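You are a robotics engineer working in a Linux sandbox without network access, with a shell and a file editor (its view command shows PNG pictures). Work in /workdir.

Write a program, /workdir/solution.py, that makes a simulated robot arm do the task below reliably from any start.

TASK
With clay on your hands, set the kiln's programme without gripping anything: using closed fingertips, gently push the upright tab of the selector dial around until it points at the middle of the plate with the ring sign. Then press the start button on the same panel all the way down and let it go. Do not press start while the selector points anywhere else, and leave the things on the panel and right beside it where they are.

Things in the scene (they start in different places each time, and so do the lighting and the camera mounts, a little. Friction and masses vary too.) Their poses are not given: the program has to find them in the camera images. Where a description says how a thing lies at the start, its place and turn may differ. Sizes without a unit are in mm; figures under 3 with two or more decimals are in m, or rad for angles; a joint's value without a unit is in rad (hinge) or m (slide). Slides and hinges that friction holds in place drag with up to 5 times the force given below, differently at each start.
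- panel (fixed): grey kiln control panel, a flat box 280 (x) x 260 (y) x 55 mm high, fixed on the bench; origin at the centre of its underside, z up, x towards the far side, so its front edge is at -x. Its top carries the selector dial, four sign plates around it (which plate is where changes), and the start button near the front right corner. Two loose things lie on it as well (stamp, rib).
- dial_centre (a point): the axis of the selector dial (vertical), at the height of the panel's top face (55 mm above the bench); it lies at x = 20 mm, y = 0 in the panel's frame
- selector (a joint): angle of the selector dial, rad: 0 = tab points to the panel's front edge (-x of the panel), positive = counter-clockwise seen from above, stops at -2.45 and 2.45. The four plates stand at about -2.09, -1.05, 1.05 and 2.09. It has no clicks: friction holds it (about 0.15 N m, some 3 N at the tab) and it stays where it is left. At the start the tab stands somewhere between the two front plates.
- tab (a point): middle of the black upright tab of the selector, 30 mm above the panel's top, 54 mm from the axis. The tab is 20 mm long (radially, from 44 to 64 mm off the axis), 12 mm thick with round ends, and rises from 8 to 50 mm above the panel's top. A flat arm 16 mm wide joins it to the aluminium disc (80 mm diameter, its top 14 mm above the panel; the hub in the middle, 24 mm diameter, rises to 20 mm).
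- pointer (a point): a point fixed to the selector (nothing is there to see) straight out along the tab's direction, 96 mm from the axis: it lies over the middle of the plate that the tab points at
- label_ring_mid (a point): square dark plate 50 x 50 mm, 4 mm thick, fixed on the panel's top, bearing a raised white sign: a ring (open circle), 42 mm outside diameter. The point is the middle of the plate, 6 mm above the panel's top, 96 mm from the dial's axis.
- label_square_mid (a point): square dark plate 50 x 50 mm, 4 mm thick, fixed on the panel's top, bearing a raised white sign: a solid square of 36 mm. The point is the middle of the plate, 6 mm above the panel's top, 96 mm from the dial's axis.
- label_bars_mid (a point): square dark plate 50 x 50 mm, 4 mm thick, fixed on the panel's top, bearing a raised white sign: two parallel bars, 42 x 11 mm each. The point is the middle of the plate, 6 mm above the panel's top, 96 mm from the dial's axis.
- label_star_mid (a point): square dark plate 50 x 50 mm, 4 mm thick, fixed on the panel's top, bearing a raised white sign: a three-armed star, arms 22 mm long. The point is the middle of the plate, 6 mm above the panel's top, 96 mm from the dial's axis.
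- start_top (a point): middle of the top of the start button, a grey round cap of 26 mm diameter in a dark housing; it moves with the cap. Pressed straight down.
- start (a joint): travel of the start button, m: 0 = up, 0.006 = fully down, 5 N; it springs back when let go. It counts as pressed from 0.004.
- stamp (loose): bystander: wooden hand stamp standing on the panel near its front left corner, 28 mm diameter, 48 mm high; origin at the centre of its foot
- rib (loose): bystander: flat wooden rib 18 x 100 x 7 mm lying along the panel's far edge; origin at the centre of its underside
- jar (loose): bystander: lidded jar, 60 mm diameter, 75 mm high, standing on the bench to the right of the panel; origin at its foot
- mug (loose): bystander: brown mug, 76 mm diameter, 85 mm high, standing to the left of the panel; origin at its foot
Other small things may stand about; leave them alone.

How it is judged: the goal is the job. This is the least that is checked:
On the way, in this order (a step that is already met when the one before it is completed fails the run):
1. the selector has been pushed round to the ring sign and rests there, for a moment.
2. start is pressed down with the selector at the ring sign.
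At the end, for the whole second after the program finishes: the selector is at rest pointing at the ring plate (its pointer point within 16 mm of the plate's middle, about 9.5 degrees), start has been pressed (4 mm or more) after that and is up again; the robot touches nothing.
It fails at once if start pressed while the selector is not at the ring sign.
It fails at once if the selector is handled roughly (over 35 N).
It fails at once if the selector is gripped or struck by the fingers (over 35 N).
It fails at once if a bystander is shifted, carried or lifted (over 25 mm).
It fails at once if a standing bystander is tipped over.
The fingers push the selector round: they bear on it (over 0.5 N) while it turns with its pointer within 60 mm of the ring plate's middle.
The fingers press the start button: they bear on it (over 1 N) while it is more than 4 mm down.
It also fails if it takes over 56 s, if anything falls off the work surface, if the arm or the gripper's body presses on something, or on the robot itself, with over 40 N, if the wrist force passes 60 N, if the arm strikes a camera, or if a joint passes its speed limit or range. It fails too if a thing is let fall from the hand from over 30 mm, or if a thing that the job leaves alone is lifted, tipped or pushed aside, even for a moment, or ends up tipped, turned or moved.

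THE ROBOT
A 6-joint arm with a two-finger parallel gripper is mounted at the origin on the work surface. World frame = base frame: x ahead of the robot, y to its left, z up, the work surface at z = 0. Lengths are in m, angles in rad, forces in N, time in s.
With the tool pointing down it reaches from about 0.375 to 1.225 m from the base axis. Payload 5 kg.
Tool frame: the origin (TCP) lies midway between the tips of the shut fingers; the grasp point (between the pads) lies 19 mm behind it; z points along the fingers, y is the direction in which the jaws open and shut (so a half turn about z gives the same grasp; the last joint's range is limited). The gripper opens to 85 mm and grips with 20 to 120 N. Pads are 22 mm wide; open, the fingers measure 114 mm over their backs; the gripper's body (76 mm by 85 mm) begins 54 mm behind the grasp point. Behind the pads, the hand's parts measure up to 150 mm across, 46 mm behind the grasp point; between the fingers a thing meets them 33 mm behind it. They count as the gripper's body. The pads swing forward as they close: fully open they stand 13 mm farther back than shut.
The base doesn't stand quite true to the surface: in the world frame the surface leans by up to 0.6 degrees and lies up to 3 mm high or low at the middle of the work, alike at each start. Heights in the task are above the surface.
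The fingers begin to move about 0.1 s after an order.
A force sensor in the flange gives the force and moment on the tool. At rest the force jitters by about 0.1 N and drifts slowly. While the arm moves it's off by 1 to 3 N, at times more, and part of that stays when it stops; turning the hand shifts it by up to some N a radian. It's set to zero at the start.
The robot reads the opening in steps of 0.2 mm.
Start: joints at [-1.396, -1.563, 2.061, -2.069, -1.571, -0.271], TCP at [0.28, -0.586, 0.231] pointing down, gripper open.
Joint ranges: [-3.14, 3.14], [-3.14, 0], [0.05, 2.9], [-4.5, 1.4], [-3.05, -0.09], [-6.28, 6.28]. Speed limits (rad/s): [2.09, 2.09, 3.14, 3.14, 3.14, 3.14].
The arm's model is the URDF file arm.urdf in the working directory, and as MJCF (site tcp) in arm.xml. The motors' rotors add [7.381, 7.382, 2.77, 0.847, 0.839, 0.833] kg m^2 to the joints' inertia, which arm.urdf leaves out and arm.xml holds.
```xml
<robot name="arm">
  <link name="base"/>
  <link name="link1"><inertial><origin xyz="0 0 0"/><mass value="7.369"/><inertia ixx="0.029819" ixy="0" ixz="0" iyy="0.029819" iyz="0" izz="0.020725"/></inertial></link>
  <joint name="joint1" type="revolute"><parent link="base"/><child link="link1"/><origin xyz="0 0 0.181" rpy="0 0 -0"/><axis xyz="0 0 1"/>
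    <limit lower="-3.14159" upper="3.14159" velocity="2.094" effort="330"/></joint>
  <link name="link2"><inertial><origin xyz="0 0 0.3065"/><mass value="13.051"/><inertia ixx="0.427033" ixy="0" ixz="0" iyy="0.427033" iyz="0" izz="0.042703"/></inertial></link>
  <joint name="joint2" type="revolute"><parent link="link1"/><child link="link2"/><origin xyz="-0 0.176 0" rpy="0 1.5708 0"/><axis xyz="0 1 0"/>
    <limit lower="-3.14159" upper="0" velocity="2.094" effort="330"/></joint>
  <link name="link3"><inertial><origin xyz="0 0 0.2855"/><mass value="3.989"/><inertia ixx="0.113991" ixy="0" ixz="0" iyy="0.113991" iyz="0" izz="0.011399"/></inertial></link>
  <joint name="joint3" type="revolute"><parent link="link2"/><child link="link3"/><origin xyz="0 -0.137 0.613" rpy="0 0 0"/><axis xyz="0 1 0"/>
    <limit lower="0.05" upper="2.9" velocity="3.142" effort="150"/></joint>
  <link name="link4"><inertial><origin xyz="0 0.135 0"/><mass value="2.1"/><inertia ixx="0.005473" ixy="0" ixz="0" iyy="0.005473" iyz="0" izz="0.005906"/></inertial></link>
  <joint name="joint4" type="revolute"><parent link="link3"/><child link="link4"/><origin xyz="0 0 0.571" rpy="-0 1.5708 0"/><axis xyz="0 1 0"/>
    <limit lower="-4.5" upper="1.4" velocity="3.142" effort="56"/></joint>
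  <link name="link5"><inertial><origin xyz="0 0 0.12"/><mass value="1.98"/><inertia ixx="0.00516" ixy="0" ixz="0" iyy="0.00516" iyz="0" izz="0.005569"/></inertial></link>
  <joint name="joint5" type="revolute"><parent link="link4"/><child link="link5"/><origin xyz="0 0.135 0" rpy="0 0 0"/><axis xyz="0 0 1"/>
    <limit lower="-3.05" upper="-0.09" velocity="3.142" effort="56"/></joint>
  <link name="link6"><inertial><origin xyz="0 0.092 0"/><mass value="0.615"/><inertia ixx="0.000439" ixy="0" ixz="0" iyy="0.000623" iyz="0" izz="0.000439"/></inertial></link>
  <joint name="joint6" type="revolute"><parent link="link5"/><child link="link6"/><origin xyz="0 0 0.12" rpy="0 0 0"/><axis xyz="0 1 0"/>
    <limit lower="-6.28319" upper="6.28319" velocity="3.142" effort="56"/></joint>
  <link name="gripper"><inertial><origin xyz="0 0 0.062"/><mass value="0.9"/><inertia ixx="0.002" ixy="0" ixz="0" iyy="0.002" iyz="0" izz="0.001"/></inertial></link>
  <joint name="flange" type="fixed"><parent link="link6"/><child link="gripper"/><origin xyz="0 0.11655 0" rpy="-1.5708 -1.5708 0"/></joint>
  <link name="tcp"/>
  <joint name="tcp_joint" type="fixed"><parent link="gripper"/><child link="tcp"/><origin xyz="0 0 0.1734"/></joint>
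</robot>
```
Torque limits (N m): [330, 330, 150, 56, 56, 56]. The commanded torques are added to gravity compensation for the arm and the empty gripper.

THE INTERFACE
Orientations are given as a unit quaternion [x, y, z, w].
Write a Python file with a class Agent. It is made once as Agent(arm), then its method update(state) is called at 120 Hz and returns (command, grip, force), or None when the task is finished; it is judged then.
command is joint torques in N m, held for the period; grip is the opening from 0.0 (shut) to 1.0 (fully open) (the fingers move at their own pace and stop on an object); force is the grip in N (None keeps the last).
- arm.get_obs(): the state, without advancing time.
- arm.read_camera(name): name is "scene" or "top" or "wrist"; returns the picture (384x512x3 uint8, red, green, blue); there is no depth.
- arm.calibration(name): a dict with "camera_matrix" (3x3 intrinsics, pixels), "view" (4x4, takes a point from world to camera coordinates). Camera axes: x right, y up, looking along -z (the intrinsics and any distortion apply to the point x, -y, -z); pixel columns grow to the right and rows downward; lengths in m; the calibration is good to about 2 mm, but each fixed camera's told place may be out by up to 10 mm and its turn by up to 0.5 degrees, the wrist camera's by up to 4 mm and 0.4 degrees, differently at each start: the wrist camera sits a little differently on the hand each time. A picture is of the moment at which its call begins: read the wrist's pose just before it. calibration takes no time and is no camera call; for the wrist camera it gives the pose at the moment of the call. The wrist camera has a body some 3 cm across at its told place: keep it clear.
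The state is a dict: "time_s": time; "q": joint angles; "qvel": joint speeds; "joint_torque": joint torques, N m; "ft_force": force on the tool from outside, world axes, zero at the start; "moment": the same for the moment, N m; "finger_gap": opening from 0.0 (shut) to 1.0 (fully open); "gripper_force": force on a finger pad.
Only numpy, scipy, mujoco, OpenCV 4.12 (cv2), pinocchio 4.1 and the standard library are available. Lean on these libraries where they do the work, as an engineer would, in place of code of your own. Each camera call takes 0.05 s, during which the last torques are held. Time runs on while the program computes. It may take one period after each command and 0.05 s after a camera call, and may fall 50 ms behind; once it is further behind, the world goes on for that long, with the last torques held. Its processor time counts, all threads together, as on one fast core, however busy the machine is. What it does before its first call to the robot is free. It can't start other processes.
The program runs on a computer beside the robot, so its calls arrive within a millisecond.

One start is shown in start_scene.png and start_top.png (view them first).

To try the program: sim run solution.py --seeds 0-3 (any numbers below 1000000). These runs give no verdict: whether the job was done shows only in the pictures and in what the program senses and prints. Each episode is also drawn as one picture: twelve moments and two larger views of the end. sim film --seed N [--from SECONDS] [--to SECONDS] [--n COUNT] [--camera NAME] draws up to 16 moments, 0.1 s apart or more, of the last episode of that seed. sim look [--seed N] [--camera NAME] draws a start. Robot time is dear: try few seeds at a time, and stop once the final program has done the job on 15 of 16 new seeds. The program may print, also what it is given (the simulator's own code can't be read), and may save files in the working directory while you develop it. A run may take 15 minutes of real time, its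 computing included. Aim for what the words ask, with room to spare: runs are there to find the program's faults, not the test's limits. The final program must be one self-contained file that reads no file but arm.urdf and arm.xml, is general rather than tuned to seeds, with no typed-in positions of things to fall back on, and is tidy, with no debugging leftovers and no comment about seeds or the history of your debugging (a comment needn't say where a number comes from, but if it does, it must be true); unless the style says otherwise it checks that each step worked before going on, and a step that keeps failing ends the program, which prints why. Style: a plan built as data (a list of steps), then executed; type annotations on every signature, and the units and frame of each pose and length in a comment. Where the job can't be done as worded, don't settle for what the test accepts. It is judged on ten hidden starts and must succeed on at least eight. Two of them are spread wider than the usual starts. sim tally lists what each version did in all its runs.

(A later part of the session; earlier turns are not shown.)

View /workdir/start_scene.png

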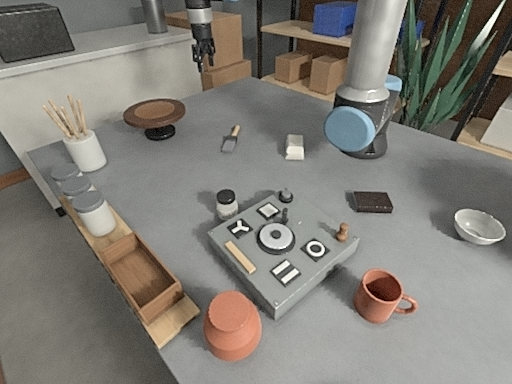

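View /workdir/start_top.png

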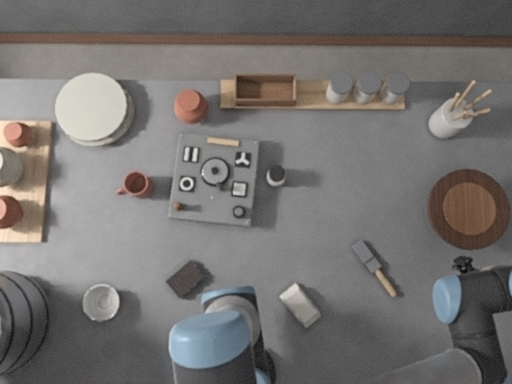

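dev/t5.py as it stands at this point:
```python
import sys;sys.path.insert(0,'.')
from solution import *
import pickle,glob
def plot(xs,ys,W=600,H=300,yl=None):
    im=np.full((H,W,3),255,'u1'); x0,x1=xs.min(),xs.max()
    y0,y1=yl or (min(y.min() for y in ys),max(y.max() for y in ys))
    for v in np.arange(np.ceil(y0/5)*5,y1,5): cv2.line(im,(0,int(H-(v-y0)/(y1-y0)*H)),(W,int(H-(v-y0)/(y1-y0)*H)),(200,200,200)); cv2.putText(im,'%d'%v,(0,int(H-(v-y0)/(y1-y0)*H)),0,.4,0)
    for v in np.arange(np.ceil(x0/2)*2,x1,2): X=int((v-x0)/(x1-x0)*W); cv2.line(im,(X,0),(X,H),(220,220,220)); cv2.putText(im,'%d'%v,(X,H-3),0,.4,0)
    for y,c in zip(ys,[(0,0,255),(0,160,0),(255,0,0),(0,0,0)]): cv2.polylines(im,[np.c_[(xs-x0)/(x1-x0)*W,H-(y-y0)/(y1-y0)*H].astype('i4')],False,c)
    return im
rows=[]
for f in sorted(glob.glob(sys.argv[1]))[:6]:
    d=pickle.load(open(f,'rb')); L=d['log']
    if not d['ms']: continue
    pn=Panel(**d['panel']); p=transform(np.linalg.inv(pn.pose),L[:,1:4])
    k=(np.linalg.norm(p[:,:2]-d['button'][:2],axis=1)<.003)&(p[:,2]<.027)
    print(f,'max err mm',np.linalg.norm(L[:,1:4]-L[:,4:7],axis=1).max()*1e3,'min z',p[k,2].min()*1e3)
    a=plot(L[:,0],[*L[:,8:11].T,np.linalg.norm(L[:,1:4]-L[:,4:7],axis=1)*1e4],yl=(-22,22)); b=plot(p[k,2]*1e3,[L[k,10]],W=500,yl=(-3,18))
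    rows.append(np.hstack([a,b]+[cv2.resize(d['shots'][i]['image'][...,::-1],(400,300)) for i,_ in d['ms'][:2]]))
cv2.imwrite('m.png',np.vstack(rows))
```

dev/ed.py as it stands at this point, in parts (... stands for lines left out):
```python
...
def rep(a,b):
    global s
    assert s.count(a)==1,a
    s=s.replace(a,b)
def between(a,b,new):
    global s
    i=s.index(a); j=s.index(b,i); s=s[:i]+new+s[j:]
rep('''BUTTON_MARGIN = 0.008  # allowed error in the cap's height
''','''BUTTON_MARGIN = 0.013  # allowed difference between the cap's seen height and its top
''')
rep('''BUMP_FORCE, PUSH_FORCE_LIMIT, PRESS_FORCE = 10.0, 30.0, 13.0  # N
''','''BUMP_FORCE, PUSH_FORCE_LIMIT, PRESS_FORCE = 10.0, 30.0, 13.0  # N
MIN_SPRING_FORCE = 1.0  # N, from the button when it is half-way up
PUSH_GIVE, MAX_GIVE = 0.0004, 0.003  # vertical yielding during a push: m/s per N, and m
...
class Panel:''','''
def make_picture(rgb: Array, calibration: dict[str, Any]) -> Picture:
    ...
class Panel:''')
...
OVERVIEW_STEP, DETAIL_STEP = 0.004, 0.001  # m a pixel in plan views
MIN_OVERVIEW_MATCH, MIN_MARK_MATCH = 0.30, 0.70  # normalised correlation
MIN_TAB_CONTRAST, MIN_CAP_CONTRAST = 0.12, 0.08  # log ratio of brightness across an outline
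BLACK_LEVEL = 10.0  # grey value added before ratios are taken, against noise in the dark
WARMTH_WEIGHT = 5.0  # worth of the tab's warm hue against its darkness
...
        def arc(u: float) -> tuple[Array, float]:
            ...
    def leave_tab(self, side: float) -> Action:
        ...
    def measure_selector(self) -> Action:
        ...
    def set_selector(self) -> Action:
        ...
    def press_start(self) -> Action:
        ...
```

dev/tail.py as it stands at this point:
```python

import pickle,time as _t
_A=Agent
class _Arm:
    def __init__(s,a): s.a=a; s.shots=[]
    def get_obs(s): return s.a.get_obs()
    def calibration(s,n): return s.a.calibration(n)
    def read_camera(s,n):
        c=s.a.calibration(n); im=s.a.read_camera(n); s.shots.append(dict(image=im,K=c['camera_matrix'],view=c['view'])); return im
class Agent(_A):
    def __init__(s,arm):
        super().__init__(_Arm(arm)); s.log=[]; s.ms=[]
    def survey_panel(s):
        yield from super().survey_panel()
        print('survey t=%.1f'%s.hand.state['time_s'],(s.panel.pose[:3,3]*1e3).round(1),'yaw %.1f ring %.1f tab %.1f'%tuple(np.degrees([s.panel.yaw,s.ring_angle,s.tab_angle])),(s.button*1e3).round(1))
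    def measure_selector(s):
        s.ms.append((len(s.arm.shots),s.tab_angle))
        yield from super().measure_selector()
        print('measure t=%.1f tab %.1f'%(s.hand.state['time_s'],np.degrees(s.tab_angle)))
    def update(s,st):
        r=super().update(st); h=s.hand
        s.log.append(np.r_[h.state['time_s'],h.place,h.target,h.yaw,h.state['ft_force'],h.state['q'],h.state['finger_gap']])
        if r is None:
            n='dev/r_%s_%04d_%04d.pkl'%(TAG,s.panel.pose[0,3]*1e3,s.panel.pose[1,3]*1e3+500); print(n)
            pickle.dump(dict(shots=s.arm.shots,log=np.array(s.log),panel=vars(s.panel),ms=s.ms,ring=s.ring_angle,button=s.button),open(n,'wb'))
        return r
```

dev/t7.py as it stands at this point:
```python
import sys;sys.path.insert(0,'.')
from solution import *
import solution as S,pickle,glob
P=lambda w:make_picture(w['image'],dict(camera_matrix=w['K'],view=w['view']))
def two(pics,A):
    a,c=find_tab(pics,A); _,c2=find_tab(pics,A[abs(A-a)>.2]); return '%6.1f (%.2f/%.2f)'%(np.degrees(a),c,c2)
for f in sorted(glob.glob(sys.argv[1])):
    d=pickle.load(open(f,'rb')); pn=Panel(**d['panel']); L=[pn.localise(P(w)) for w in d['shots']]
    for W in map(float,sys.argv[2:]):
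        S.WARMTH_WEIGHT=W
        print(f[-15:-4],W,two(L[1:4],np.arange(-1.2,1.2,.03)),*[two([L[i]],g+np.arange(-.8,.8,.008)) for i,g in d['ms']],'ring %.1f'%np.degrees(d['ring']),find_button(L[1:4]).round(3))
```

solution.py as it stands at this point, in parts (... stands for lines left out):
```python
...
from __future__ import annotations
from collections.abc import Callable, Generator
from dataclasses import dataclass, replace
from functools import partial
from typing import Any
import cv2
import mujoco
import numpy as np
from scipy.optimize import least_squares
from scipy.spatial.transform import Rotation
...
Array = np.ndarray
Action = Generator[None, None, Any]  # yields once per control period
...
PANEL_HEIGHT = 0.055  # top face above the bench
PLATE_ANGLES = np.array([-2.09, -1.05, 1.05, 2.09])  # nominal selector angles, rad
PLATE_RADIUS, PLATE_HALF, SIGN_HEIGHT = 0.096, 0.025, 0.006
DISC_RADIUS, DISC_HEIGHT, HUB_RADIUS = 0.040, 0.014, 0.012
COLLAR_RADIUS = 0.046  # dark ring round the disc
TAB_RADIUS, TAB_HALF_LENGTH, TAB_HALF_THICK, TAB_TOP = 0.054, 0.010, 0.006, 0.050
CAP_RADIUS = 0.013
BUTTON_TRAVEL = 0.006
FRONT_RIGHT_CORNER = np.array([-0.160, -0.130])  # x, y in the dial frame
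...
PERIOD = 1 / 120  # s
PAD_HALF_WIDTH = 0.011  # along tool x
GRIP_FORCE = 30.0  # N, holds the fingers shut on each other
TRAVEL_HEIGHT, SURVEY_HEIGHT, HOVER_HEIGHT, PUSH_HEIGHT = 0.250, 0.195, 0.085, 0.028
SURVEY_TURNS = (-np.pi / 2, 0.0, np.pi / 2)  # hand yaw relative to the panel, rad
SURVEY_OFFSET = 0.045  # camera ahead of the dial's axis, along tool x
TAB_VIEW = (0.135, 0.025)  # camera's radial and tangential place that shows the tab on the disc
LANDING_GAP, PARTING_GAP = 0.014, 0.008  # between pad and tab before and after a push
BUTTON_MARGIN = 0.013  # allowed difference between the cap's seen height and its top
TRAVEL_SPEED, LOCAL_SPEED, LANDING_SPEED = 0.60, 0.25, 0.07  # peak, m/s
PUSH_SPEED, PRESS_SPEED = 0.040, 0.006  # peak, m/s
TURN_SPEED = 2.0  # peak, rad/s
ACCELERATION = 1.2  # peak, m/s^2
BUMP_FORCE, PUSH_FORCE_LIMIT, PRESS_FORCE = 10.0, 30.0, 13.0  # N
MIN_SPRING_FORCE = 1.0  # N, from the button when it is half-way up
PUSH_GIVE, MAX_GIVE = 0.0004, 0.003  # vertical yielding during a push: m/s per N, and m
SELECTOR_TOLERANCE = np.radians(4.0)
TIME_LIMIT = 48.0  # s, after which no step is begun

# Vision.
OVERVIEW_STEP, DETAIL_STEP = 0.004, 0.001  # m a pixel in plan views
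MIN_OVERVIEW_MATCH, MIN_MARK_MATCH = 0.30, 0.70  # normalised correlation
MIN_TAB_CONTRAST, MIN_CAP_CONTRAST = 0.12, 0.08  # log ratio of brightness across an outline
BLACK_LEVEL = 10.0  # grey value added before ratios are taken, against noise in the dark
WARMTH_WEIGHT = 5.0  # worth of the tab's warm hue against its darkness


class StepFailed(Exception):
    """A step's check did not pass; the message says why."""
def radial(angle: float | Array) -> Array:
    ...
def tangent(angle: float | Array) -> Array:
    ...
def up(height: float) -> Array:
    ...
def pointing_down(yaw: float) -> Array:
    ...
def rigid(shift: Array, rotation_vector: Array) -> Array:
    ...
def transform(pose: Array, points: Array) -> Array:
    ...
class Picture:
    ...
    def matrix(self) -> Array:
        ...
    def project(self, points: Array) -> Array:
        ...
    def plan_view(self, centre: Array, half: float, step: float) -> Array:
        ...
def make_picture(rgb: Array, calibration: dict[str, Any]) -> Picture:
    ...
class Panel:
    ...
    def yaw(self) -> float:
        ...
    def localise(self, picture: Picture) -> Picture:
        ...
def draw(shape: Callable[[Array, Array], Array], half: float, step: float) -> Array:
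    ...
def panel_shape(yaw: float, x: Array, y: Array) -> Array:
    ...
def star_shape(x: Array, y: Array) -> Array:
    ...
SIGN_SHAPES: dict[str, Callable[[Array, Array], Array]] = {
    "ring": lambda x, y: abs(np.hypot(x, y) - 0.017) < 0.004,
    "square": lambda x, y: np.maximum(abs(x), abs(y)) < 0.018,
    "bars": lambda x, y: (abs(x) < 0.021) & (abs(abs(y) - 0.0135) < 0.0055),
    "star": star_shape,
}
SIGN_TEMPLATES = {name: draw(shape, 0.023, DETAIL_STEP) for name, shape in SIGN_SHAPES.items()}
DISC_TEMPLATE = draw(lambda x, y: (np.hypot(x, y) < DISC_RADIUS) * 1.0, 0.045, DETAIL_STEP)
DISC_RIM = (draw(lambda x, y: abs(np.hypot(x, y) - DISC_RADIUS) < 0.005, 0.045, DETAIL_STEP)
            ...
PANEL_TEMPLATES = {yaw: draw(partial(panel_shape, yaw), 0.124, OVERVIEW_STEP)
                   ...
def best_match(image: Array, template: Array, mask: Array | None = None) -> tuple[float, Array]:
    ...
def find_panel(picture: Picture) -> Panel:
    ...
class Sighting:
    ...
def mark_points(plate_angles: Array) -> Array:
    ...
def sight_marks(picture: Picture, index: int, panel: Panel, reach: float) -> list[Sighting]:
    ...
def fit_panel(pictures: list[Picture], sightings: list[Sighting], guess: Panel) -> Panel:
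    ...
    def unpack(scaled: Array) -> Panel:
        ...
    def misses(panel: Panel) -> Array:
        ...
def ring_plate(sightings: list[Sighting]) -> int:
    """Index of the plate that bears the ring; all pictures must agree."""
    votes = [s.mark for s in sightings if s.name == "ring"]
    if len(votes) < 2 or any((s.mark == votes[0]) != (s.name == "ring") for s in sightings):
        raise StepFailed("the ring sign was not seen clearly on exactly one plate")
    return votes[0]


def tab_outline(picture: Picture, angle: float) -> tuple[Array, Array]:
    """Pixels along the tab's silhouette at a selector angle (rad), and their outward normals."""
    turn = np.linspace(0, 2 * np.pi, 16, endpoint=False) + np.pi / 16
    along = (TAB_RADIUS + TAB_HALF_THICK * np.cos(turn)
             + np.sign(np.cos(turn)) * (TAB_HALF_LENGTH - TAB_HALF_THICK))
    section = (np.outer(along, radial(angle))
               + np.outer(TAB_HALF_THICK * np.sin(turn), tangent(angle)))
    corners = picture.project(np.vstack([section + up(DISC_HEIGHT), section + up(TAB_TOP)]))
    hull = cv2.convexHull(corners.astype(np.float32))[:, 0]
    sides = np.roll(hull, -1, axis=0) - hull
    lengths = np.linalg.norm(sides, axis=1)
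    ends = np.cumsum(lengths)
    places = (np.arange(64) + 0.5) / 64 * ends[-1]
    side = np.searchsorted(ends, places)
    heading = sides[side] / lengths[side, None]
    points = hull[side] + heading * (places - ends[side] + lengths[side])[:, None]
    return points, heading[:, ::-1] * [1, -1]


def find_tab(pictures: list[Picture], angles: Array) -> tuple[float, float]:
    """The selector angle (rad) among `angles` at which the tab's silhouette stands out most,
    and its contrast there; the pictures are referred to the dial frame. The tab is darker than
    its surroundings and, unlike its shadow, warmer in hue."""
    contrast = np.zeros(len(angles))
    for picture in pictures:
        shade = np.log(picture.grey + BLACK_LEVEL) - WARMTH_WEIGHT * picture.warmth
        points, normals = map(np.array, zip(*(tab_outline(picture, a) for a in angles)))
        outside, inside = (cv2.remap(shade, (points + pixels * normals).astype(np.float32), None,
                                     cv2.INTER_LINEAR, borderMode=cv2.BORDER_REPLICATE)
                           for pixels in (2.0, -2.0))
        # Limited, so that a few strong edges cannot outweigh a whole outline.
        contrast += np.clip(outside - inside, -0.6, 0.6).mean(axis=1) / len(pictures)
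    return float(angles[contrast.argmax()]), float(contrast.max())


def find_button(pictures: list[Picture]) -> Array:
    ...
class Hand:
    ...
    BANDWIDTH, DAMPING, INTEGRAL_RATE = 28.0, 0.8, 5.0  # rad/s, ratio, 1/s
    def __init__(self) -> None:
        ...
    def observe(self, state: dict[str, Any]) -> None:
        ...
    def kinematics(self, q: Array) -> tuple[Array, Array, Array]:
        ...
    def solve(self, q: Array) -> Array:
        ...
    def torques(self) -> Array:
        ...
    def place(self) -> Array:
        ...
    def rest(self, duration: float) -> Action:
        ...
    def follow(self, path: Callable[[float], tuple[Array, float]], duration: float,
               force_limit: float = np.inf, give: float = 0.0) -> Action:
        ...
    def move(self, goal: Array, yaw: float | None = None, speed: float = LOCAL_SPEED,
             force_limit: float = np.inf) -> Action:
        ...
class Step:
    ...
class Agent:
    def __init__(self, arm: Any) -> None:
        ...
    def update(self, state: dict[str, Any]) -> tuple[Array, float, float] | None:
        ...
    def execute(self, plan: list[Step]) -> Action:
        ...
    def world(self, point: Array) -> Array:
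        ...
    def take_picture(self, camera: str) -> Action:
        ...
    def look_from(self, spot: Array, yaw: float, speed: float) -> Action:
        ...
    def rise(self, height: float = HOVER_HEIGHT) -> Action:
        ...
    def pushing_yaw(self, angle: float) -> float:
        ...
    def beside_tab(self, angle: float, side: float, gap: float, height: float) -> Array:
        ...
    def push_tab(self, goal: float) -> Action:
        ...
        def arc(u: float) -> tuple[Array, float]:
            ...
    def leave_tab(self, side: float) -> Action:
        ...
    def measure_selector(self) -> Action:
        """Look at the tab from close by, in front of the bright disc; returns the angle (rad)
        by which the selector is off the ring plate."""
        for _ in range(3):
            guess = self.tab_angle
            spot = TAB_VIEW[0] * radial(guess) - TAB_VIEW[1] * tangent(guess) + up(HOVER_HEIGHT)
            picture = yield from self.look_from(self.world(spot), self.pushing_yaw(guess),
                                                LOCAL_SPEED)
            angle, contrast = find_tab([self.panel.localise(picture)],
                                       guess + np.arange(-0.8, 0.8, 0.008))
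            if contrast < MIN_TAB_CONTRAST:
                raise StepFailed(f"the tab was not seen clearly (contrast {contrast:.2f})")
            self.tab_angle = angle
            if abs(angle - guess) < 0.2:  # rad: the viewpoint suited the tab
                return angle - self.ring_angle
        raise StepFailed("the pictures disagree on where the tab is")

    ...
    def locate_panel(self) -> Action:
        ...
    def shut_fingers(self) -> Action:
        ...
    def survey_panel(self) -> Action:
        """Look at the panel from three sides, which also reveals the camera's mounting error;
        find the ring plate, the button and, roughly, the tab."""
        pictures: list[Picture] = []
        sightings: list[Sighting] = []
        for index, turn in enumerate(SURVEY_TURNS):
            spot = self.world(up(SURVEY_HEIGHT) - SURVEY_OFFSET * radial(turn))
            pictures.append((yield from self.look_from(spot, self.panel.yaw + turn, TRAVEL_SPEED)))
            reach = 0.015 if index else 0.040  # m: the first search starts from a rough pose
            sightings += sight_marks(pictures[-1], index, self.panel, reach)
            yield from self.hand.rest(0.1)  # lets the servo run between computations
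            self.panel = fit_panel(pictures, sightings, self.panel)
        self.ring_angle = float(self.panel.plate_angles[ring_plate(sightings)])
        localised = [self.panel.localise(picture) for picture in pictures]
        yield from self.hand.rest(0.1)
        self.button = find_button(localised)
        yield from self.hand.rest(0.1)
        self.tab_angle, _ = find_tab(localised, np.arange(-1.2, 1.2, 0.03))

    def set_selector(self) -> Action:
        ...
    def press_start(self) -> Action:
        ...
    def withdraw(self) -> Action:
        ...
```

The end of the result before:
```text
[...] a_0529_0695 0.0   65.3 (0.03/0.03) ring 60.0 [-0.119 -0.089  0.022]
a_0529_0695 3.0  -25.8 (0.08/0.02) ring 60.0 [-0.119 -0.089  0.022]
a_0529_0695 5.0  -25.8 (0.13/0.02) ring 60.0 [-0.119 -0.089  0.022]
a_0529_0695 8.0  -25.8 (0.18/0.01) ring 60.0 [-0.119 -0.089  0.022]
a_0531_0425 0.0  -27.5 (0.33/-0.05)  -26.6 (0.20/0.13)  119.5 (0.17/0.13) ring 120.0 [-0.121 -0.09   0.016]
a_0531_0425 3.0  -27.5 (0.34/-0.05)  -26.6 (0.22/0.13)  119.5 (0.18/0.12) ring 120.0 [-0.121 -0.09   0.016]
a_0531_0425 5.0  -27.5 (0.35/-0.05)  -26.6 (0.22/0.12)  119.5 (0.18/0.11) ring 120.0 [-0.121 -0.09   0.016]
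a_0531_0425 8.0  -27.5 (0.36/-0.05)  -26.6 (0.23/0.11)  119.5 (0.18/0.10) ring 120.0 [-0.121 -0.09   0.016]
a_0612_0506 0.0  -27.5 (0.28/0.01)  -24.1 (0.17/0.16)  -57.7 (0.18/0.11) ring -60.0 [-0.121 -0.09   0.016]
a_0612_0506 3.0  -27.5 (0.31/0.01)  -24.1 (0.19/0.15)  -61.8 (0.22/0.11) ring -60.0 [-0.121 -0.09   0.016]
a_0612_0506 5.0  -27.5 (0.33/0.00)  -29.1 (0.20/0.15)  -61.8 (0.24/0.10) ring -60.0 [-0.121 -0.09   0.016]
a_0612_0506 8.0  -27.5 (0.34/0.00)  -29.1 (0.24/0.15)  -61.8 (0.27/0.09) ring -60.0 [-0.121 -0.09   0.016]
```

```bash
cd /workdir; cat > dev/t8.py <<'E'
import sys;sys.path.insert(0,'.')
from solution import *
import solution as S,pickle,glob
P=lambda w:make_picture(w['image'],dict(camera_matrix=w['K'],view=w['view']))
T=[]
for f in sorted(glob.glob(sys.argv[1])):
    d=pickle.load(open(f,'rb')); pn=Panel(**d['panel'])
    for i,g in d['ms']:
        p=pn.localise(P(d['shots'][i])); a,c=find_tab([p],g+np.arange(-.8,.8,.008)); pts,n=tab_outline(p,a); m=pts.mean(0).round(); k=int(sys.argv[2])
        im=cv2.resize(cv2.getRectSubPix(d['shots'][i]['image'],(101,71),tuple(map(float,m))),None,fx=k,fy=k,interpolation=cv2.INTER_CUBIC)
        for q in pts[::2]: cv2.circle(im,tuple(((q-m+[50.5,35.5])*k).astype(int)),1,(255,0,0),-1)
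        cv2.putText(im,'%s %.1f %.2f'%(f[-13:-4],np.degrees(a),c),(2,12),0,.45,(255,255,0))
        T.append(im)
n=18//k
while len(T)%n:T.append(T[0]*0)
cv2.imwrite('m.png',np.vstack([np.hstack(T[i:i+n]) for i in range(0,len(T),n)])[...,::-1])
E
python3 dev/t8.py 'dev/r_a*' 6
```

View /workdir/m.png

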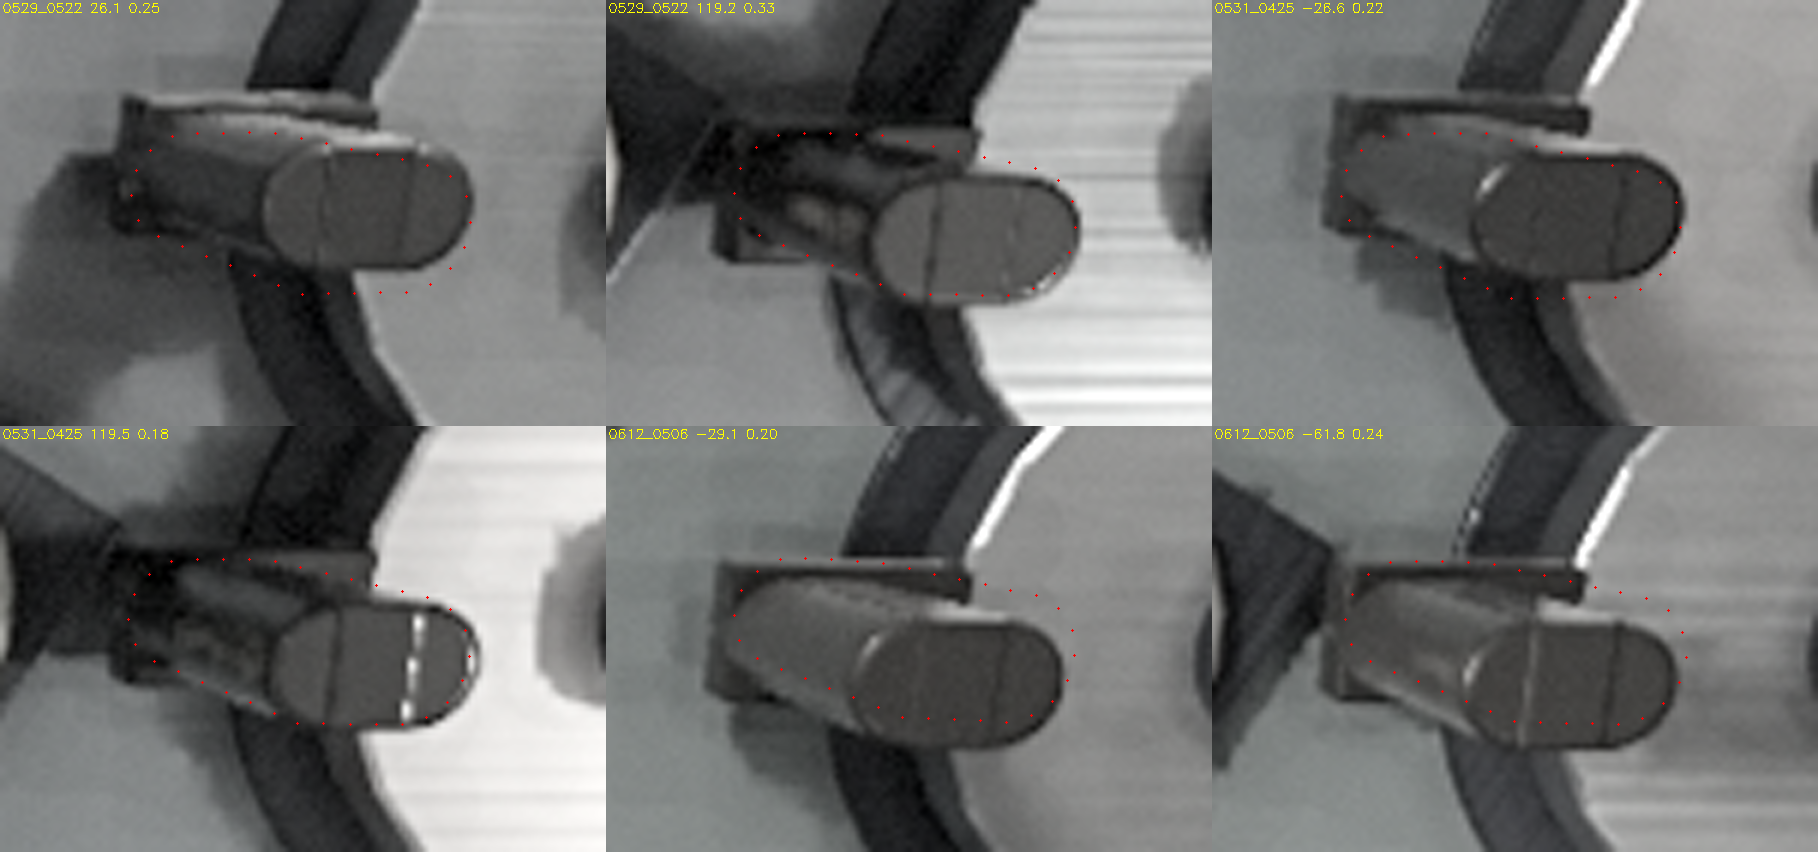

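```bash
cd /workdir; cat > dev/ed2.py <<'E'
exec(open('dev/ed.py').read().split("rep('''BUTTON_MARGIN")[0])
between('def tab_outline','def find_tab','''def tab_section(angle: float) -> Array:
    """Points (m, dial frame, height 0) counter-clockwise round the tab's cross-section at a
    selector angle (rad); the first half of them are on its inner end."""
    turn = np.pi / 2 + (np.arange(24) + 0.5) / 24 * 2 * np.pi
    along = (TAB_RADIUS + TAB_HALF_THICK * np.cos(turn)
             + np.sign(np.cos(turn)) * (TAB_HALF_LENGTH - TAB_HALF_THICK))
    return np.outer(along, radial(angle)) + np.outer(TAB_HALF_THICK * np.sin(turn), tangent(angle))


def along_line(corners: Array) -> tuple[Array, Array]:
    """Evenly spaced pixels on a line through `corners` (pixels, clockwise on the screen),
    and their outward normals."""
    sides = np.diff(corners, axis=0)
    lengths = np.linalg.norm(sides, axis=1)
    ends = np.cumsum(lengths)
    places = (np.arange(64) + 0.5) / 64 * ends[-1]
    side = np.searchsorted(ends, places)
    heading = sides[side] / lengths[side, None]
    points = corners[side + 1] + heading * (places - ends[side])[:, None]
    return points, heading[:, ::-1] * [1, -1]


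def tab_silhouette(picture: Picture, angle: float) -> Array:
    """Corners (pixels) of the whole tab's outline at a selector angle (rad)."""
    section = tab_section(angle)
    pixels = picture.project(np.vstack([section + up(DISC_HEIGHT), section + up(TAB_TOP)]))
    hull = cv2.convexHull(pixels.astype(np.float32))[:, 0]
    return np.vstack([hull, hull[:1]])


def tab_inner_rim(picture: Picture, angle: float) -> Array:
    """Corners (pixels) of the inner half of the tab's top edge at a selector angle (rad)."""
    inner_end = np.split(tab_section(angle), 2)[0]
    flank = (TAB_HALF_LENGTH - TAB_HALF_THICK) * radial(angle)
    rim = np.vstack([inner_end[0] + flank, inner_end, inner_end[-1] + flank])
    return picture.project(rim[::-1] + up(TAB_TOP))


''')
rep('''def find_tab(pictures: list[Picture], angles: Array) -> tuple[float, float]:
    """The selector angle (rad) among `angles` at which the tab's silhouette stands out most,
''','''def find_tab(pictures: list[Picture], angles: Array,
             outline: Callable[[Picture, float], Array]) -> tuple[float, float]:
    """The selector angle (rad) among `angles` at which the tab's `outline` stands out most,
''')
rep("zip(*(tab_outline(picture, a) for a in angles))","zip(*(along_line(outline(picture, a)) for a in angles))")
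rep("for pixels in (2.0, -2.0)","for pixels in (1.5, -1.5)")
rep("np.clip(outside - inside, -0.6, 0.6)","np.clip(outside - inside, -0.8, 0.8)")
rep("np.arange(-0.8, 0.8, 0.008))","np.arange(-0.6, 0.6, 0.008), tab_inner_rim)")
rep("np.arange(-1.2, 1.2, 0.03))","np.arange(-1.2, 1.2, 0.03), tab_silhouette)")
rep("MIN_TAB_CONTRAST, MIN_CAP_CONTRAST = 0.12","MIN_TAB_CONTRAST, MIN_CAP_CONTRAST = 0.20")
open('solution.py','w').write(s)
E
python3 dev/ed2.py
sed -i 's/def two(pics,A)/def two(pics,A,o=tab_silhouette)/; s/find_tab(pics,A)/find_tab(pics,A,o)/; s/>.2\])/>.2],o)/; s/np.arange(-.8,.8,.008))/np.arange(-.6,.6,.008),tab_inner_rim)/' dev/t7.py
sed -i 's/np.arange(-.8,.8,.008))/np.arange(-.6,.6,.008),tab_inner_rim)/; s/tab_outline(p,a)/along_line(tab_inner_rim(p,a))/; s/pts.mean(0).round()/(pts.mean(0)-[25,0]).round()/; s/pts\[::2\]/pts[::4]/' dev/t8.py
python3 dev/t7.py 'dev/r_a*' 0 5; python3 dev/t8.py 'dev/r_a*' 6
python3 - <<'E'
s=open('dev/tail.py').read()
s=s.replace("        yield from super().measure_selector()\n","        e=yield from super().measure_selector()\n").replace("np.degrees(s.tab_angle)))\n    def update","np.degrees(s.tab_angle)),'err %.1f'%np.degrees(e))\n        return e\n    def update")
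open('dev/tail.py','w').write(s)
E
```

View /workdir/m.png

```text
a_0529_0522 0.0   25.8 (0.22/0.06)   24.3 (0.71/0.13)  119.6 (0.72/0.15) ring 120.1 [-0.121 -0.09   0.016]
a_0529_0522 5.0   25.8 (0.27/0.04)   24.3 (0.74/0.10)  119.6 (0.75/0.13) ring 120.1 [-0.121 -0.09   0.016]
a_0529_0695 0.0  -27.5 (0.04/0.03) ring 60.0 [-0.119 -0.089  0.022]
a_0529_0695 5.0  -27.5 (0.10/0.02) ring 60.0 [-0.119 -0.089  0.022]
a_0531_0425 0.0  -27.5 (0.35/-0.04)  -28.0 (0.78/0.16)  120.0 (0.67/0.22) ring 120.0 [-0.121 -0.09   0.016]
a_0531_0425 5.0  -27.5 (0.40/-0.04)  -28.0 (0.78/0.14)  120.0 (0.68/0.18) ring 120.0 [-0.121 -0.09   0.016]
a_0612_0506 0.0  -25.8 (0.26/0.02)  -25.9 (0.74/0.15)  -59.0 (0.75/0.12) ring -60.0 [-0.121 -0.09   0.016]
a_0612_0506 5.0  -25.8 (0.33/0.01)  -25.9 (0.78/0.13)  -59.0 (0.79/0.07) ring -60.0 [-0.121 -0.09   0.016]
```

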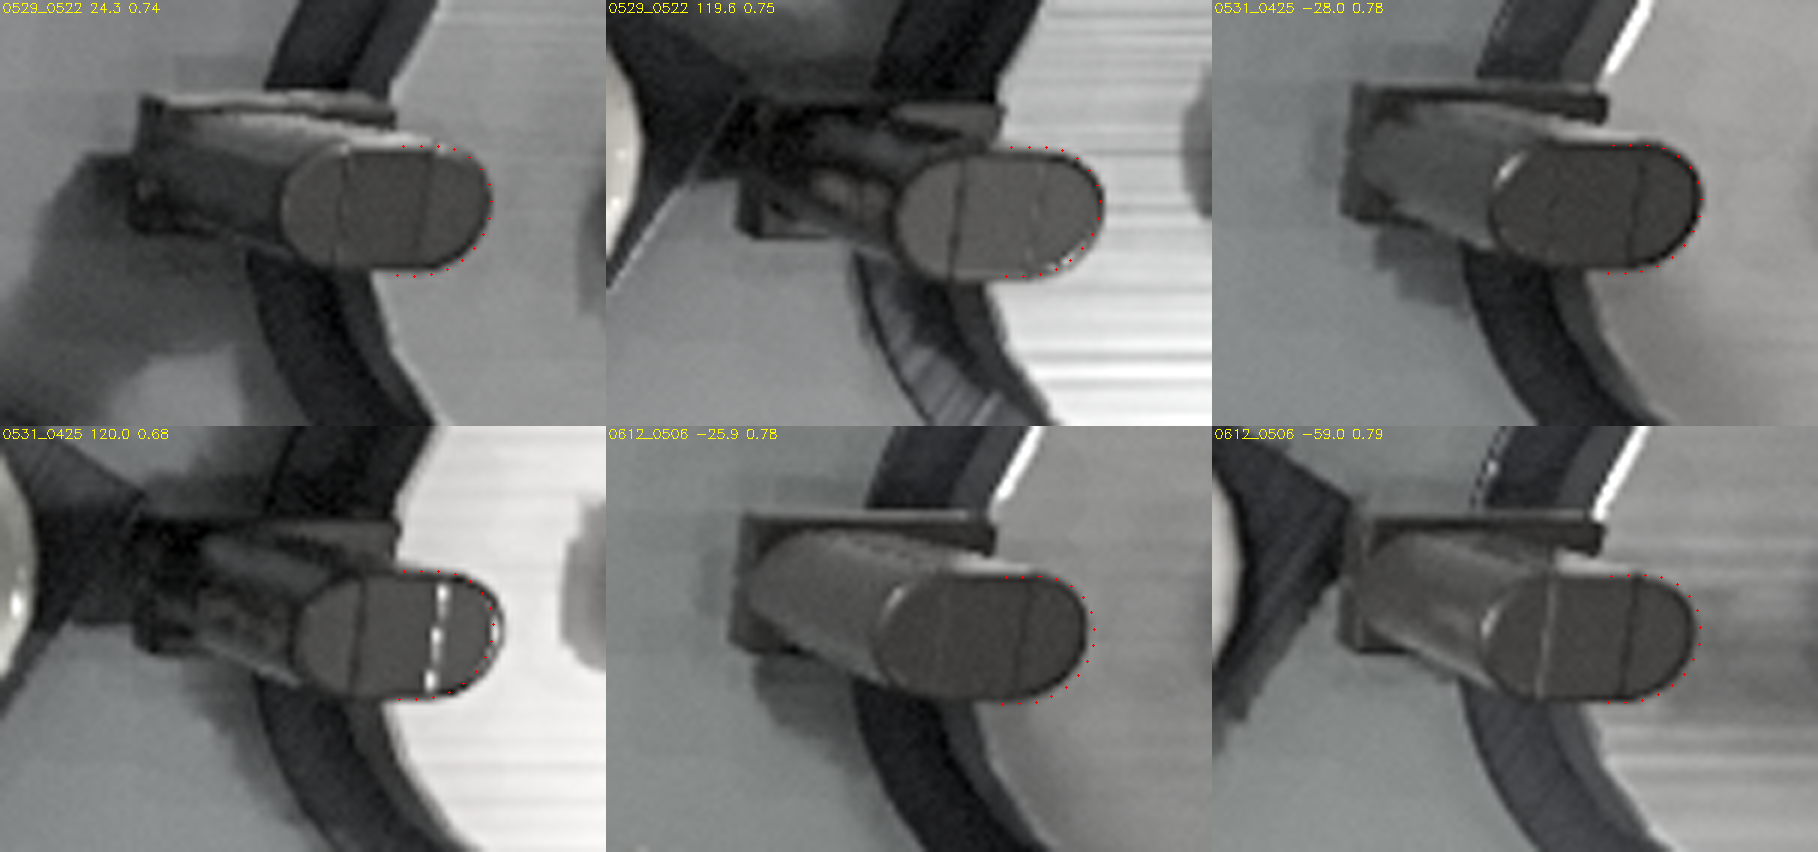

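```bash
cd /workdir; sed -i 's/MIN_TAB_CONTRAST, MIN_CAP_CONTRAST = 0.20/MIN_TAB_CONTRAST, MIN_CAP_CONTRAST = 0.25/' solution.py; (cat solution.py dev/tail.py; echo "TAG='b'") > dev/logged.py; sim run dev/logged.py --seeds 1; sim run dev/logged.py --seeds 4-8; python3 dev/t7.py 'dev/r_b*' 5; python3 dev/t5.py 'dev/r_b*'
```

View /workdir/m.png

```text
seed 1: ran (28.55 s)
  peaks (forces smoothed over 0.04 s; joint_speed as a share of its limit): {'wrist_N': 17.26, 'joint_speed': 0.67}
  printed:
    survey t=7.2 [530.  195.6  54.8] yaw 15.7 ring 60.0 tab -27.5 [-119.  -89.   22.]
    measure t=8.5 tab -24.8 err -84.8
    measure t=16.7 tab 59.6 err -0.5
    Done: the selector is at the ring sign and start was pressed.
    dev/r_b_0529_0695.pkl
seed 1 drawn, picture: /workdir/pics/film_9_1.png
1 run
seed 4: ran (26.51 s, 0.32 s of it while the program computed)
  peaks (forces smoothed over 0.04 s; joint_speed as a share of its limit): {'wrist_N': 12.94, 'joint_speed': 0.66}
  printed:
    survey t=7.0 [569.5 -35.2  54.3] yaw -28.7 ring -60.0 tab 27.5 [-121.  -90.   16.]
    measure t=8.2 tab 26.1 err 86.1
    measure t=16.2 tab -60.0 err 0.0
    Done: the selector is at the ring sign and start was pressed.
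    dev/r_b_0569_0464.pkl
seed 5: ran (27.8 s, 0.12 s of it while the program computed)
  peaks (forces smoothed over 0.04 s; joint_speed as a share of its limit): {'wrist_N': 14.86, 'joint_speed': 0.65}
  printed:
    survey t=7.0 [638.6  16.7  54.8] yaw -4.9 ring -119.9 tab -30.9 [-120.  -90.   18.]
    measure t=8.4 tab -32.3 err 87.6
    measure t=16.4 tab -119.5 err 0.5
    Done: the selector is at the ring sign and start was pressed.
    dev/r_b_0638_0516.pkl
seed 6: ran (26.55 s, 0.16 s of it while the program computed)
  peaks (forces smoothed over 0.04 s; joint_speed as a share of its limit): {'wrist_N': 11.97, 'joint_speed': 0.65}
  printed:
    survey t=6.8 [550.  -55.3  56.6] yaw -10.8 ring -59.9 tab 20.6 [-121.  -90.   16.]
    measure t=8.0 tab 18.8 err 78.7
    measure t=15.7 tab -59.9 err 0.0
    Done: the selector is at the ring sign and start was pressed.
    dev/r_b_0550_0444.pkl
seed 7: ran (26.28 s, 0.18 s of it while the program computed)
  peaks (forces smoothed over 0.04 s; joint_speed as a share of its limit): {'wrist_N': 14.65, 'joint_speed': 0.66}
  printed:
    survey t=7.0 [593.3  33.9  55.5] yaw -22.6 ring 59.7 tab 1.7 [-121.  -90.   18.]
    measure t=8.3 tab -0.1 err -59.8
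    measure t=15.6 tab 59.3 err -0.5
    Done: the selector is at the ring sign and start was pressed.
    dev/r_b_0593_0533.pkl
seed 8: ran (29.67 s)
  peaks (forces smoothed over 0.04 s; joint_speed as a share of its limit): {'wrist_N': 15.13, 'joint_speed': 0.66}
  printed:
    survey t=7.2 [608.7 177.6  55. ] yaw 5.3 ring 120.1 tab -1.7 [-121.  -90.   18.]
    measure t=8.5 tab -2.6 err -122.7
    measure t=18.0 tab 120.1 err 0.0
    Done: the selector is at the ring sign and start was pressed.
    dev/r_b_0608_0677.pkl
seed 4 drawn, picture: /workdir/pics/film_14_4.png
seed 5 drawn, picture: /workdir/pics/film_14_5.png
seed 6 drawn, picture: /workdir/pics/film_14_6.png
seed 7 drawn, picture: /workdir/pics/film_14_7.png
seed 8 drawn, picture: /workdir/pics/film_14_8.png
5 run
b_0529_0695 5.0  -27.5 (0.10/0.02)  -24.8 (0.43/0.13)   59.6 (0.65/0.08) ring 60.0 [-0.119 -0.089  0.022]
b_0550_0444 5.0   20.6 (0.28/0.02)   18.8 (0.80/0.17)  -59.9 (0.80/0.11) ring -59.9 [-0.121 -0.09   0.016]
b_0569_0464 5.0   27.5 (0.28/0.02)   26.1 (0.74/0.14)  -60.0 (0.72/0.13) ring -60.0 [-0.121 -0.09   0.016]
b_0593_0533 5.0    1.7 (0.33/0.01)   -0.1 (0.79/0.23)   59.3 (0.76/0.21) ring 59.7 [-0.121 -0.09   0.018]
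b_0608_0677 5.0   -1.7 (0.21/-0.03)   -2.6 (0.80/0.18)  120.1 (0.79/0.12) ring 120.1 [-0.121 -0.09   0.018]
b_0638_0516 5.0  -30.9 (0.24/-0.02)  -32.3 (0.80/0.16) -119.5 (0.77/0.11) ring -119.9 [-0.12  -0.09   0.018]
dev/r_b_0529_0695.pkl max err mm 2.275954413469637 min z 15.872039396109226
dev/r_b_0550_0444.pkl max err mm 1.6337623660007776 min z 15.380077618565233
dev/r_b_0569_0464.pkl max err mm 5.0005015373326005 min z 17.285116275768175
dev/r_b_0593_0533.pkl max err mm 3.178885736045028 min z 16.193820199535143
dev/r_b_0608_0677.pkl max err mm 2.2149709513562263 min z 15.690643934889371
dev/r_b_0638_0516.pkl max err mm 1.9692956092106872 min z 17.392832080401593
```

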